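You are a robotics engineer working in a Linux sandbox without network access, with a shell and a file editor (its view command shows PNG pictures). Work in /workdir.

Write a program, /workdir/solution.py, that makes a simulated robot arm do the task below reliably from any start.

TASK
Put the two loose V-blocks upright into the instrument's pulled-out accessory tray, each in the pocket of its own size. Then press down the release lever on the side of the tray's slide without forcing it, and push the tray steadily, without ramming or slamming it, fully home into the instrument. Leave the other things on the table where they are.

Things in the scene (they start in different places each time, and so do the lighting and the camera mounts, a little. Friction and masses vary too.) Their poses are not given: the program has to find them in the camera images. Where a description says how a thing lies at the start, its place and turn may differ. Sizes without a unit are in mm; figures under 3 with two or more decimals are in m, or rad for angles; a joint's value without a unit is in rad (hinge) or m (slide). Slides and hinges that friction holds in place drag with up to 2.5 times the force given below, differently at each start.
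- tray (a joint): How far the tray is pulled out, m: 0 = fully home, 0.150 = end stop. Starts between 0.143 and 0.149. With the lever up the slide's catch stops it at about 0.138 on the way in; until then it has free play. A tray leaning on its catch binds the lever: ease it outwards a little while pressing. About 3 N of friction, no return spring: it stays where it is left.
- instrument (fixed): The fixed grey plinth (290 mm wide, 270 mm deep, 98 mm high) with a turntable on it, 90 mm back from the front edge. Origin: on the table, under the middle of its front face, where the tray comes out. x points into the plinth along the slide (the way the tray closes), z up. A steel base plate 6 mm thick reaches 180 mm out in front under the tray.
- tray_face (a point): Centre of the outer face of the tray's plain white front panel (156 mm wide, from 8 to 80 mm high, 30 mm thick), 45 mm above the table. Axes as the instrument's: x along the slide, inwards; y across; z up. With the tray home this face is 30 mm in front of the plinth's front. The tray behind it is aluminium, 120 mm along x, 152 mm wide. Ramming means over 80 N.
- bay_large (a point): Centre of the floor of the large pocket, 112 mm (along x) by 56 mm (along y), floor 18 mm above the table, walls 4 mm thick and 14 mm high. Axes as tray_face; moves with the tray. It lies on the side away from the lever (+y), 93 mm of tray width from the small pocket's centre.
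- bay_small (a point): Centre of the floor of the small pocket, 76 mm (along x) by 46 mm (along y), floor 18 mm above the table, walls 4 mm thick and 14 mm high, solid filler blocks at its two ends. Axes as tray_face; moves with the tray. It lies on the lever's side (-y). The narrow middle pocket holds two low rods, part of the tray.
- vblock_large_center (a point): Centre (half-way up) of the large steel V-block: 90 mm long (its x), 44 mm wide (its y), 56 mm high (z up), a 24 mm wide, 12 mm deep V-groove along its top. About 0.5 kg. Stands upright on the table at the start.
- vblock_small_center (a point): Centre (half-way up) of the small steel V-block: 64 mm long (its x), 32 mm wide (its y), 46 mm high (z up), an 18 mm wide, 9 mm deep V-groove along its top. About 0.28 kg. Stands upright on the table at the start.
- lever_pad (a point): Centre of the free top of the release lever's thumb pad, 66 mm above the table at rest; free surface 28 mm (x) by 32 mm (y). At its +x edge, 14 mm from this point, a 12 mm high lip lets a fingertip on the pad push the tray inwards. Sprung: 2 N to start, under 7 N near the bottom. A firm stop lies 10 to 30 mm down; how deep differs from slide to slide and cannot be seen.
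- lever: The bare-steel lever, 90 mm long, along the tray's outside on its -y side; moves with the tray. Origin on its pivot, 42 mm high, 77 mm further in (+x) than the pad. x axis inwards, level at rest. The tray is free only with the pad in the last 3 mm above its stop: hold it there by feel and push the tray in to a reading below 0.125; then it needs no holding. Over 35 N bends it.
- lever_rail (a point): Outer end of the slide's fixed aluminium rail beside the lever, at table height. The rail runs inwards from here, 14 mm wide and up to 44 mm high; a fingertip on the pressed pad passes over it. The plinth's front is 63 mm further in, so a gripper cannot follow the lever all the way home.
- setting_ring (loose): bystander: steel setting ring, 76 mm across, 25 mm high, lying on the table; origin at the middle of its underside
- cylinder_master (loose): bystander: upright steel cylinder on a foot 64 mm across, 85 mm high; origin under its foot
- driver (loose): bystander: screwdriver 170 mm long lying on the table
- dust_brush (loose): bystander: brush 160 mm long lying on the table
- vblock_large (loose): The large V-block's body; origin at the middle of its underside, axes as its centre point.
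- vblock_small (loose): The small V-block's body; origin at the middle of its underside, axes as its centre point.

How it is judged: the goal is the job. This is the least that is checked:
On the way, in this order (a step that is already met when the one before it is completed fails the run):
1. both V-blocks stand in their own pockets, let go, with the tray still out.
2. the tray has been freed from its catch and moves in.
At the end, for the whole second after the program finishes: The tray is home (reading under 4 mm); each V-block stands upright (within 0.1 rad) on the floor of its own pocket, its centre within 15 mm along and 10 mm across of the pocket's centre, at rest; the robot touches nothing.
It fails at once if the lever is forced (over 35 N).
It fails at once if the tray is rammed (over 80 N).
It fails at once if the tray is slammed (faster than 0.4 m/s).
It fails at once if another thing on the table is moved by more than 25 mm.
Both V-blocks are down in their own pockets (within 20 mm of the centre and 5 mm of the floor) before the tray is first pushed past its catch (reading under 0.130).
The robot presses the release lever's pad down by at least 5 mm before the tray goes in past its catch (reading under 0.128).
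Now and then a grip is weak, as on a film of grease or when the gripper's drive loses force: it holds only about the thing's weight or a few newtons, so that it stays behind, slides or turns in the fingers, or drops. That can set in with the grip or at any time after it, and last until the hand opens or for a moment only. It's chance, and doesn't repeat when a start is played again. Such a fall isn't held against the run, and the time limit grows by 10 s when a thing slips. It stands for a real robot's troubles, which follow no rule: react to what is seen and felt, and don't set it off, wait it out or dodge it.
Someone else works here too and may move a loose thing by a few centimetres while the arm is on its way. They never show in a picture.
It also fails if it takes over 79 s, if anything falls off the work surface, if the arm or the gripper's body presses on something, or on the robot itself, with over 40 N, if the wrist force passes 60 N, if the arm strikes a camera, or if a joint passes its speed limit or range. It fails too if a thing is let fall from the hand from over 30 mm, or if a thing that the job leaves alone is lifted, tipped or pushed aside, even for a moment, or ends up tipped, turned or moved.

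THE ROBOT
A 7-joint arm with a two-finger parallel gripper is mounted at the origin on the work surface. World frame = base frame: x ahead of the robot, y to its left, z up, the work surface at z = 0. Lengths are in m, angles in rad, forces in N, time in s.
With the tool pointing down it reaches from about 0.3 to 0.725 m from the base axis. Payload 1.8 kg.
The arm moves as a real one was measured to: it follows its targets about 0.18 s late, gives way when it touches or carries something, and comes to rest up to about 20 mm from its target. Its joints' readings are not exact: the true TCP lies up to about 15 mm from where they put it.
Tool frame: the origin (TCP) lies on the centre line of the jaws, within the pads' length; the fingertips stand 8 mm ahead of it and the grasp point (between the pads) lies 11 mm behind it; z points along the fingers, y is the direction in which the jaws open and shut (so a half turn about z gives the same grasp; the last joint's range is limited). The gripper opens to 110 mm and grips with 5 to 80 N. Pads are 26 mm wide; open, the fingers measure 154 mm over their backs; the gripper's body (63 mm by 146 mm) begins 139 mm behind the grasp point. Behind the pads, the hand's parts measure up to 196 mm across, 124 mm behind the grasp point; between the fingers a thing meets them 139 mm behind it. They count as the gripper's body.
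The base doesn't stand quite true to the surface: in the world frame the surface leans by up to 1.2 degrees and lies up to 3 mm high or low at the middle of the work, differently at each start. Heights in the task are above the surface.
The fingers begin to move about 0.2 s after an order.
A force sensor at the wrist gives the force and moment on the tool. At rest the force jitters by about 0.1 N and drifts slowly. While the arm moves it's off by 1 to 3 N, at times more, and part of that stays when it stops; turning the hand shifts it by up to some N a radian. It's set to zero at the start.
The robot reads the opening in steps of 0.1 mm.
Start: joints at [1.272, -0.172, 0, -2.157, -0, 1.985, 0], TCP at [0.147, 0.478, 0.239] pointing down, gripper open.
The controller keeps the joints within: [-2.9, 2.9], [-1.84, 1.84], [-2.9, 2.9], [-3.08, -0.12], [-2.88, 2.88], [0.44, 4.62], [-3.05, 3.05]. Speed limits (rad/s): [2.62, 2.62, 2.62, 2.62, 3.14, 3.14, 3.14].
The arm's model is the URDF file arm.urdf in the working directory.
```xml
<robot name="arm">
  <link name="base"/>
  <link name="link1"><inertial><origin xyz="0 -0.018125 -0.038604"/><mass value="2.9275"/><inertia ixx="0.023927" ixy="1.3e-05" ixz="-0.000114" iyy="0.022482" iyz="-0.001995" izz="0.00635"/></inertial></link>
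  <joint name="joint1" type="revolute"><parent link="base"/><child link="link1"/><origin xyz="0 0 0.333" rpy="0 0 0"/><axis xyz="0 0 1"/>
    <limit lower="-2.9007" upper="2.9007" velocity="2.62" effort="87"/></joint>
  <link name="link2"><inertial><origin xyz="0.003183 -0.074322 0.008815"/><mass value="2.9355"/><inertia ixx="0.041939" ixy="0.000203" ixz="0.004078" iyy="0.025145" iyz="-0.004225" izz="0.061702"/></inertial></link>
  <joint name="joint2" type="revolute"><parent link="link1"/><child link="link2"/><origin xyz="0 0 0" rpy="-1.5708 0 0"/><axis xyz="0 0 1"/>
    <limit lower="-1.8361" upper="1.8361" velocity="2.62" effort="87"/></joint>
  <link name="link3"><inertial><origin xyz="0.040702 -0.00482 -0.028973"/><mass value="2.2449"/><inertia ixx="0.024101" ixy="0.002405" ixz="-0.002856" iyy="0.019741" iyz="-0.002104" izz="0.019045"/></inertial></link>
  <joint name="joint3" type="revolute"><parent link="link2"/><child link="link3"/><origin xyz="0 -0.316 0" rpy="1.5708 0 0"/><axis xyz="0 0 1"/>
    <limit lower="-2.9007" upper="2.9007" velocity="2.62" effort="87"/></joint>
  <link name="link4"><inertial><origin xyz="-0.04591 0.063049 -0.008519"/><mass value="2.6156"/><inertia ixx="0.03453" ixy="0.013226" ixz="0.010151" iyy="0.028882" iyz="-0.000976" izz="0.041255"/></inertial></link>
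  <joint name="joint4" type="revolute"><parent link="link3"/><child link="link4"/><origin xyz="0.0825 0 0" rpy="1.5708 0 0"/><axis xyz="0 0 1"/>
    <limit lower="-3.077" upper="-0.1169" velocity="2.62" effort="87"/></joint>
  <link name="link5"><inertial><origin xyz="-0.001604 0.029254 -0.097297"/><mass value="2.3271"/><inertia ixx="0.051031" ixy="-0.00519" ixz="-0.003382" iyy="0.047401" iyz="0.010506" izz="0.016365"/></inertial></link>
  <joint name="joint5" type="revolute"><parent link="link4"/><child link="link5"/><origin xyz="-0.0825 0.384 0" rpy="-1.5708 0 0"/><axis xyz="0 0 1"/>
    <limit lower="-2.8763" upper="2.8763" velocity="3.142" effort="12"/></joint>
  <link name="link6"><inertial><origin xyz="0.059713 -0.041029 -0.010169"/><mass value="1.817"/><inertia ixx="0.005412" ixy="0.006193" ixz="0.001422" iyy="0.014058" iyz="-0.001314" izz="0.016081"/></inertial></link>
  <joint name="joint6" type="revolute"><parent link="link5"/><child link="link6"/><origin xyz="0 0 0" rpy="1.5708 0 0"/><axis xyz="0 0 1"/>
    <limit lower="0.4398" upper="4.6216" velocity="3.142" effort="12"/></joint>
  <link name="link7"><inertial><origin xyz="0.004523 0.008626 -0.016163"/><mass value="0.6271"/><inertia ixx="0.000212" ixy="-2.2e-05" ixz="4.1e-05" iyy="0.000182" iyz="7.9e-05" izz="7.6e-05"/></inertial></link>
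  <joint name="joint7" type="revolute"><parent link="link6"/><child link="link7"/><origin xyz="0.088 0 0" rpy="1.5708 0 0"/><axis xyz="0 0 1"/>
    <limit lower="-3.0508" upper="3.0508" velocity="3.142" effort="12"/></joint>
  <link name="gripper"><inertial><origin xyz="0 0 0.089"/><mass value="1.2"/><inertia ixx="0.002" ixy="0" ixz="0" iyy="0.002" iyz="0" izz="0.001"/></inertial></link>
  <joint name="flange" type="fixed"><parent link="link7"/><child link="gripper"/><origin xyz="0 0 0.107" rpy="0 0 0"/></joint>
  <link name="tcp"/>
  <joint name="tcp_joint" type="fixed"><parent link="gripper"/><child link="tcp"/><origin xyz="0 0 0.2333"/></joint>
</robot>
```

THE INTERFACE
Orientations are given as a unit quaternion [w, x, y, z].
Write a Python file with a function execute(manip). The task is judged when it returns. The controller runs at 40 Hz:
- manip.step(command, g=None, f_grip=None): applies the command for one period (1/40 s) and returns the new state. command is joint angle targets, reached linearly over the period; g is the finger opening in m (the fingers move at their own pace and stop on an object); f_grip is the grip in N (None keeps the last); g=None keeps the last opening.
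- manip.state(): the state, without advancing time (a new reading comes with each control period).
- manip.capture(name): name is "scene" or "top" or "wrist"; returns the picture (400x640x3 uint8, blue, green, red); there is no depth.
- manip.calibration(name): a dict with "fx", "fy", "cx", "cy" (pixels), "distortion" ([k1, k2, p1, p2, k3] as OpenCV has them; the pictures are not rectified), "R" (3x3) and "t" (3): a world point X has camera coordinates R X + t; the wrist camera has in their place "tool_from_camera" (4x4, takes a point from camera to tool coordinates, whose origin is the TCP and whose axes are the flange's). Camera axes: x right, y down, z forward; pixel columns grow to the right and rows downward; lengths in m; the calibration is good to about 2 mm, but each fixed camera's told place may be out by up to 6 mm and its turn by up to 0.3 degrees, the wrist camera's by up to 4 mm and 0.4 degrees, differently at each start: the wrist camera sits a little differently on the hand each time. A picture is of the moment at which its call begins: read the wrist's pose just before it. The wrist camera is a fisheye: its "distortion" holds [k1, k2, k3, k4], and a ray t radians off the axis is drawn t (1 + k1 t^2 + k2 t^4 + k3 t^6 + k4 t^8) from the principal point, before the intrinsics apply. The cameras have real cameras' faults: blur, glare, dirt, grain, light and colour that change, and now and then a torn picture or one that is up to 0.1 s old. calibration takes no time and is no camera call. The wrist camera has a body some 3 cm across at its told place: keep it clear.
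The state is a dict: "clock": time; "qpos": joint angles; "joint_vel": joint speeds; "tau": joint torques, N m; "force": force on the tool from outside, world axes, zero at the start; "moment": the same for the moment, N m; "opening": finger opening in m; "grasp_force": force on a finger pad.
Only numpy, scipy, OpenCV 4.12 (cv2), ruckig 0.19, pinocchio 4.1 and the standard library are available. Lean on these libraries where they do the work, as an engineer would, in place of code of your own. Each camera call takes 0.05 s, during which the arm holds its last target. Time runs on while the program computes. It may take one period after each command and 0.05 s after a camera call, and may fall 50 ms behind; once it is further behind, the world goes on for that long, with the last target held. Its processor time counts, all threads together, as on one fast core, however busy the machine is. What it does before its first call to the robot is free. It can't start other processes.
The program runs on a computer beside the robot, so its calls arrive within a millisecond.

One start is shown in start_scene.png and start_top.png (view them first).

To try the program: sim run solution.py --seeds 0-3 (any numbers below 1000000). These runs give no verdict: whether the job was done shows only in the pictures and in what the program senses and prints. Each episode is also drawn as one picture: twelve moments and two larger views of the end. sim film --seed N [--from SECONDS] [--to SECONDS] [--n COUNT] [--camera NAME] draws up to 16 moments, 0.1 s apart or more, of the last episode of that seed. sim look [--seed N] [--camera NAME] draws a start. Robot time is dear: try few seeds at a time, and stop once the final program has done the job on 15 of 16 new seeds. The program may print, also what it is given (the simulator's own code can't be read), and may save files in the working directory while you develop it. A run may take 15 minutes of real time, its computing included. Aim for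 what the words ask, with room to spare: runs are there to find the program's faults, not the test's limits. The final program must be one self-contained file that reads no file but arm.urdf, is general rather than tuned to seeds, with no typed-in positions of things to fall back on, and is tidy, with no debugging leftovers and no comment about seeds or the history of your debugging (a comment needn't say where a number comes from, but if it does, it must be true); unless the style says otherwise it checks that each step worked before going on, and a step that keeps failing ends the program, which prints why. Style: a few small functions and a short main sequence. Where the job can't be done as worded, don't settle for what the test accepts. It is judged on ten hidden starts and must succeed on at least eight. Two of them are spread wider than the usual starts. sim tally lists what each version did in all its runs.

View /workdir/start_scene.png

View /workdir/start_top.png

```bash
cd /workdir; ls -la; sim --help; nproc; python3 -c "import sys; print(sys.version)"; pip list 2>/dev/null
```

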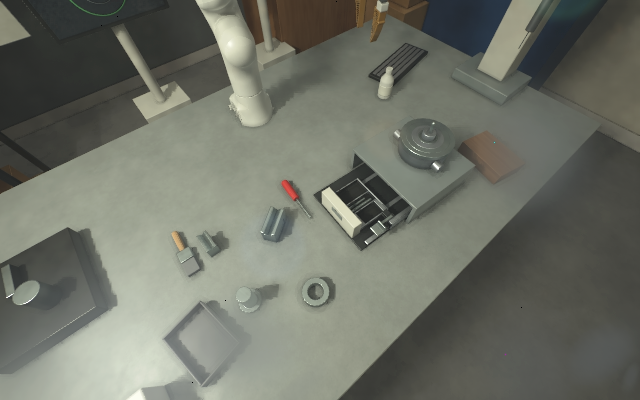

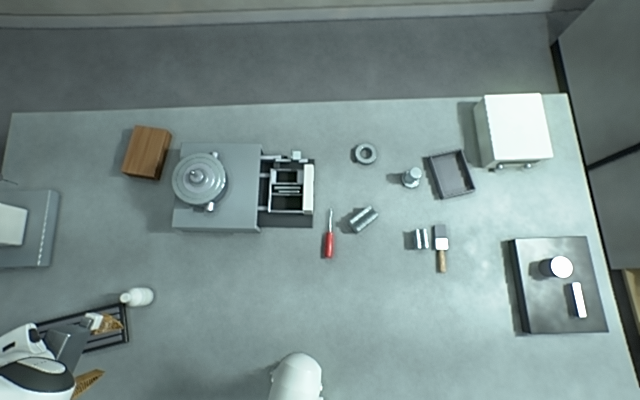

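```text
total 552
drwxr-xr-x  3 agent agent   4096 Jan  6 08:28 .
drwxr-xr-x 23 root  root    4096 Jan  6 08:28 ..
-rw-r--r--  1 agent agent   3548 Jan  1  1970 arm.urdf
drwxr-xr-x  2 agent agent   4096 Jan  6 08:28 pics
-rw-r--r--  1 agent agent 250901 Jan  1  1970 start_scene.png
-rw-r--r--  1 agent agent 291804 Jan  1  1970 start_top.png
usage: sim [-h] {run,look,film,tally} ...

positional arguments:
  {run,look,film,tally}

options:
  -h, --help            show this help message and exit
4
3.13.15 (main, Aug  5 2026, 12:25:43) [GCC 15.3.0]
```

```bash
cd /workdir; for c in run look film tally; do sim $c --help; done; ls pics; python3 -c "import matplotlib" ; python3 -c "import cv2,pinocchio,ruckig,scipy; print(scipy.__version__)"; for s in 1 2 3 4 5 6; do sim look --seed $s --camera top; done
```

```text
usage: sim run [-h] [--seeds SEEDS] [--film] program

positional arguments:
  program

options:
  -h, --help     show this help message and exit
  --seeds SEEDS
  --film
usage: sim look [-h] [--seed SEED] [--camera CAMERA]

options:
  -h, --help       show this help message and exit
  --seed SEED
  --camera CAMERA
usage: sim film [-h] [--seed SEED] [--from START] [--to STOP] [--n N]
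                [--camera CAMERA]

options:
  -h, --help       show this help message and exit
  --seed SEED
  --from START
  --to STOP
  --n N
  --camera CAMERA
usage: sim tally [-h] [program]

positional arguments:
  program

options:
  -h, --help  show this help message and exit
1.16.1
picture: /workdir/pics/look_1.png
picture: /workdir/pics/look_2.png
picture: /workdir/pics/look_3.png
picture: /workdir/pics/look_4.png
picture: /workdir/pics/look_5.png
picture: /workdir/pics/look_6.png
Traceback (most recent call last):
  File "<string>", line 1, in <module>
    import matplotlib
ModuleNotFoundError: No module named 'matplotlib'
```

```bash
cd /workdir; python3 -c "
import cv2,numpy as np
im=[cv2.imread(f'pics/look_{i}.png') for i in range(1,7)]
print(im[0].shape)
cv2.imwrite('m.png',np.vstack([np.hstack(im[i:i+2]) for i in (0,2,4)]))
a=cv2.imread('start_top.png')[110:290,150:490]
cv2.imwrite('z.png',cv2.resize(a,None,fx=4,fy=4,interpolation=cv2.INTER_CUBIC))
"
```

View /workdir/m.png

View /workdir/z.png

```text
(400, 640, 3)
```

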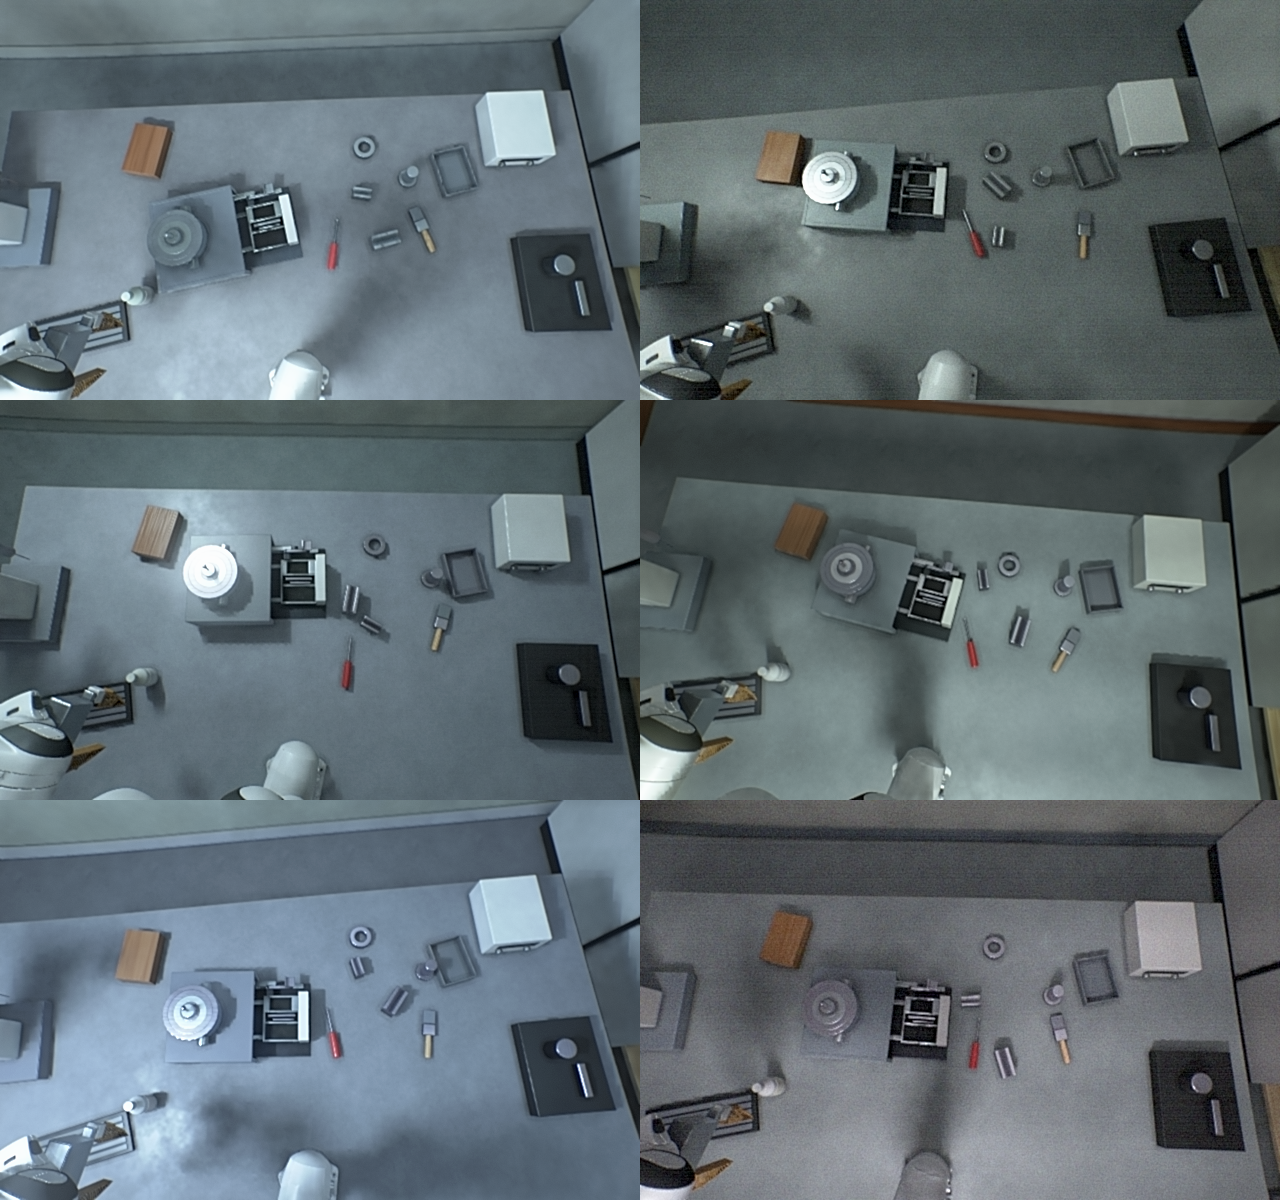

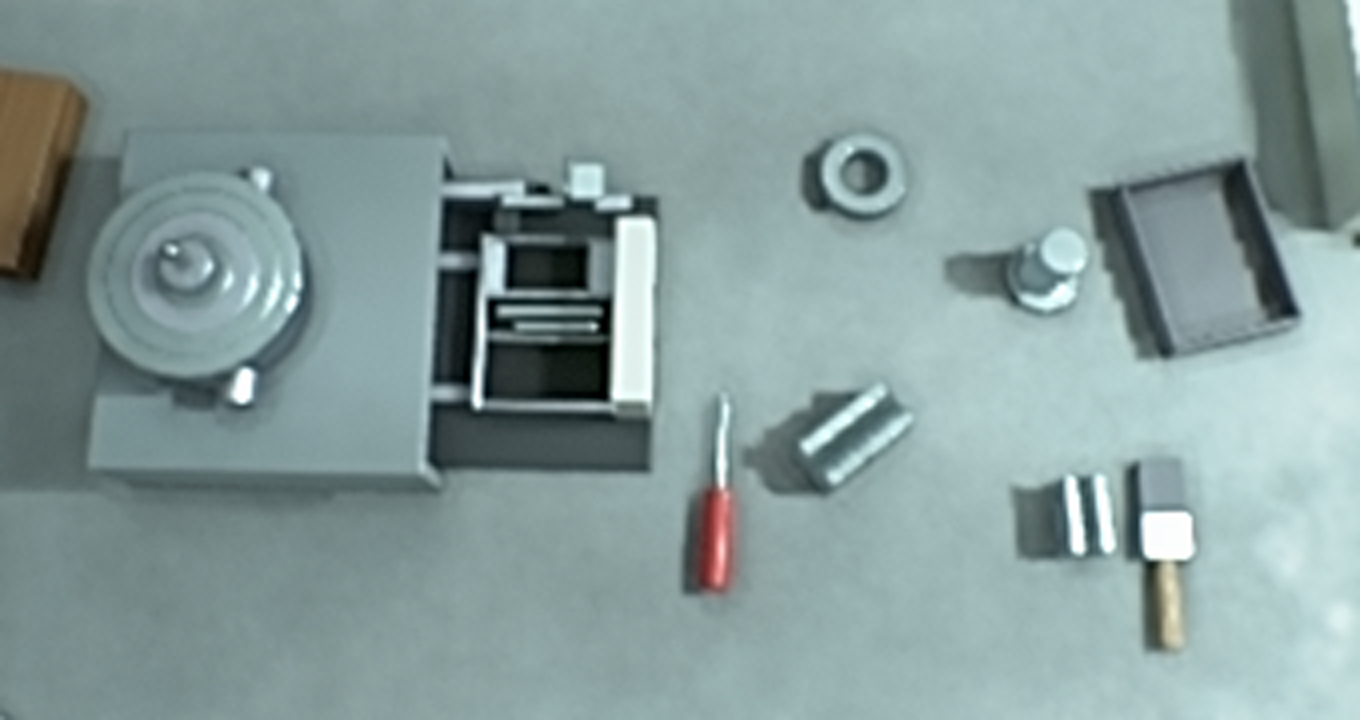

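```bash
cd /workdir; mkdir -p d; cat > probe.py <<'E'
import numpy as np, cv2, pickle, pinocchio as pin, time, os
M=pin.buildModelFromUrdf('arm.urdf'); D=M.createData(); F=M.getFrameId('tcp')
def fk(q):
    pin.framesForwardKinematics(M,D,np.array(q)); return D.oMf[F].homogeneous.copy()
QN=np.array([0,-0.172,0,-2.157,0,1.985,0])
def ik(T,q):
    q=np.array(q)
    for i in range(60):
        A=fk(q); e=np.r_[T[:3,3]-A[:3,3],pin.log3(T[:3,:3]@A[:3,:3].T)]
        J=pin.computeFrameJacobian(M,D,q,F,pin.LOCAL_WORLD_ALIGNED)
        J=np.vstack([J,[0,0,1,0,0,0,0]]); e=np.r_[e,-q[2]]
        q=q+np.clip(np.linalg.solve(J.T@J+1e-6*np.eye(7),J.T@e),-.3,.3)
    return q
def pose(p,yaw):
    T=np.eye(4); c,s=np.cos(yaw),np.sin(yaw); T[:3,:3]=[[c,s,0],[s,-c,0],[0,0,-1]]; T[:3,3]=p; return T
def execute(m):
    out={'cal':{n:m.calibration(n) for n in('scene','top','wrist')},'shots':[],'log':[]}
    print(out['cal']); print(m.state()); print(fk(m.state()['qpos']))
    def shot(n):
        s=m.state(); out['shots'].append((n,s,m.capture(n)))
    for n in('scene','top','wrist','scene','top','top'): shot(n)
    q=np.array(m.state()['qpos'])
    for p,y,t in[((.42,.1,.26),0,2),((.5,.08,.2),0,1),((.5,.05,.2),np.pi/2,1.6),((.5,.05,.2),-np.pi/2,2.5),((.48,-.15,.22),0,1.6),((.42,-.2,.16),0,1)]:
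        q2=ik(pose(p,y),q); N=int(t*40)
        for i in range(N+30):
            u=min(1,(i+1)/N); u=u**3*(10-15*u+6*u*u); c=q+(q2-q)*u
            out['log'].append((c,m.step(c)))
        q=q2; print(p,np.round(q,2),np.round(fk(m.state()['qpos'])[:3,3]-p,4),np.round(m.state()['qpos']-q,4),np.round(m.state()['force'],2)); shot('wrist'); shot('top'); shot('scene')
    k=len([f for f in os.listdir('d') if f.startswith('p')])
    pickle.dump(out,open(f'd/p{k}.pkl','wb'))
E
time sim run probe.py --seeds 0; ls d pics
```

```text
seed 0: ran (16.7 s)
  peaks (forces smoothed over 0.04 s; joint_speed as a share of its limit): {'wrist_N': 1.58, 'joint_speed': 0.69}
  printed:
    {'scene': {'fx': 273.29629629629625, 'fy': 273.29629629629625, 'cx': 319.5, 'cy': 199.5, 'distortion': array([-0.0058,  0.0002,  0.    ,  0.    ,  0.    ]), 'R': array([[ 0.60971585,  0.79255273,  0.01033196],
           [ 0.68766355, -0.52245174, -0.50414583],
           [-0.39416421,  0.31449062, -0.86355673]]), 't': array([-0.26115507, -0.37284413,  1.1472857 ])}, 'top': {'fx': 355.4888888888889, 'fy': 355.4888888888889, 'cx': 319.5, 'cy': 199.5, 'distortion': array([-0.05,  0.06,  0.  ,  0.  ,  0.  ]), 'R': array([[-0.02440779, -0.99961292, -0.01335167],
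           [-0.97496349,  0.02675444, -0.22074963],
           [ 0.2210214 ,  0.00762938, -0.97523912]]), 't': array([-0.07931216,  0.5475627 ,  1.09262791])}, 'wrist': {'fx': 246.16, 'fy': 246.18400000000003, 'cx': 312.924, 'cy': 212.57600000000002, 'distortion': array([-0.02315,  0.0018 , -0.00017, -0.00064]), 'tool_from_camera': array([[-1.10692023e-03, -9.74010229e-01, -2.26501321e-01,
             7.47106872e-02],
           [ 9.99999209e-01, -1.21361795e-03,  3.31816821e-04,
             1.28519670e-03],
           [-5.98079048e-04, -2.26500774e-01,  9.74010802e-01,
            -2.12008737e-01],
           [ 0.00000000e+00,  0.00000000e+00,  0.00000000e+00,
             1.00000000e+00]])}}
    {'clock': 0.0, 'qpos': array([ 1.27199609e+00, -1.69167882e-01,  3.53483740e-06, -2.15858164e+00,
            1.95442663e-07,  1.98509403e+00,  7.68523463e-06]), 'joint_vel': array([-1.18900861e-03, -5.53372900e-04, -1.05303585e-03,  1.76710701e-05,
            5.33201261e-04,  1.99431713e-03,  1.89963651e-05]), 'tau': array([-1.07908519e-01, -2.80020592e+01, -2.88382656e-01,  2.55276976e+01,
            7.48087258e-01,  2.73021383e+00,  2.59398836e-02]), 'force': array([0., 0., 0.]), 'moment': array([-0.00167613, -0.00108418, -0.00252117]), 'grasp_force': 0.0, 'opening': 0.11045400000000001}
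    [[ 2.94373965e-01  9.55689455e-01 -1.27811408e-03  1.46894617e-01]
     [ 9.55680547e-01 -2.94376740e-01 -4.12630588e-03  4.76917539e-01]
     [-4.31971407e-03 -6.79174308e-06 -9.99990670e-01  2.36983260e-01]
     [ 0.00000000e+00  0.00000000e+00  0.00000000e+00  1.00000000e+00]]
    (0.42, 0.1, 0.26) [ 0.23 -0.39 -0.   -2.32 -0.    1.93  0.23] [ 0.0077  0.0009 -0.0058] [ 0.0096  0.0261 -0.0135  0.0084  0.      0.0184 -0.0146] [ 4.22 -4.3  -0.2 ]
    (0.5, 0.08, 0.2) [ 0.16 -0.12  0.   -2.21 -0.    2.08  0.16] [-0.0051 -0.0004 -0.006 ] [ 0.0137  0.0033 -0.0135 -0.0092  0.     -0.0012  0.0138] [ 4.05 -4.41 -0.21]
    (0.5, 0.05, 0.2) [ 0.1  -0.13  0.   -2.22 -0.    2.08 -1.47] [-0.0014  0.001  -0.006 ] [ 0.0152  0.0148 -0.0135  0.0035  0.     -0.0025  0.0148] [-1.48  0.28  0.07]
    (0.5, 0.05, 0.2) [ 0.1  -0.13 -0.   -2.22 -0.    2.08  1.67] [-0.0013  0.0002 -0.006 ] [ 0.0135  0.0148 -0.0135  0.0035  0.     -0.0025 -0.0123] [-0.34 -9.96 -0.16]
    (0.48, -0.15, 0.22) [-0.3  -0.15  0.   -2.18 -0.    2.03 -0.3 ] [ 0.0043 -0.0007 -0.0097] [ 0.0128  0.0148 -0.012  -0.0108  0.      0.0319  0.014 ] [ 4.23 -4.48  0.12]
    (0.42, -0.2, 0.16) [-0.44 -0.2  -0.   -2.4  -0.    2.2  -0.44] [-0.0002  0.0008 -0.0049] [ 0.0121  0.0265 -0.0117  0.0199  0.     -0.0172  0.0141] [ 4.13 -4.45  0.02]
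seed 0 drawn, picture: /workdir/pics/film_1_0.png
1 run
d:
p0.pkl

pics:
film_1_0.png
look_1.png
look_2.png
look_3.png
look_4.png
look_5.png
look_6.png

real	0m22.317s
user	0m0.032s
sys	0m0.004s
```

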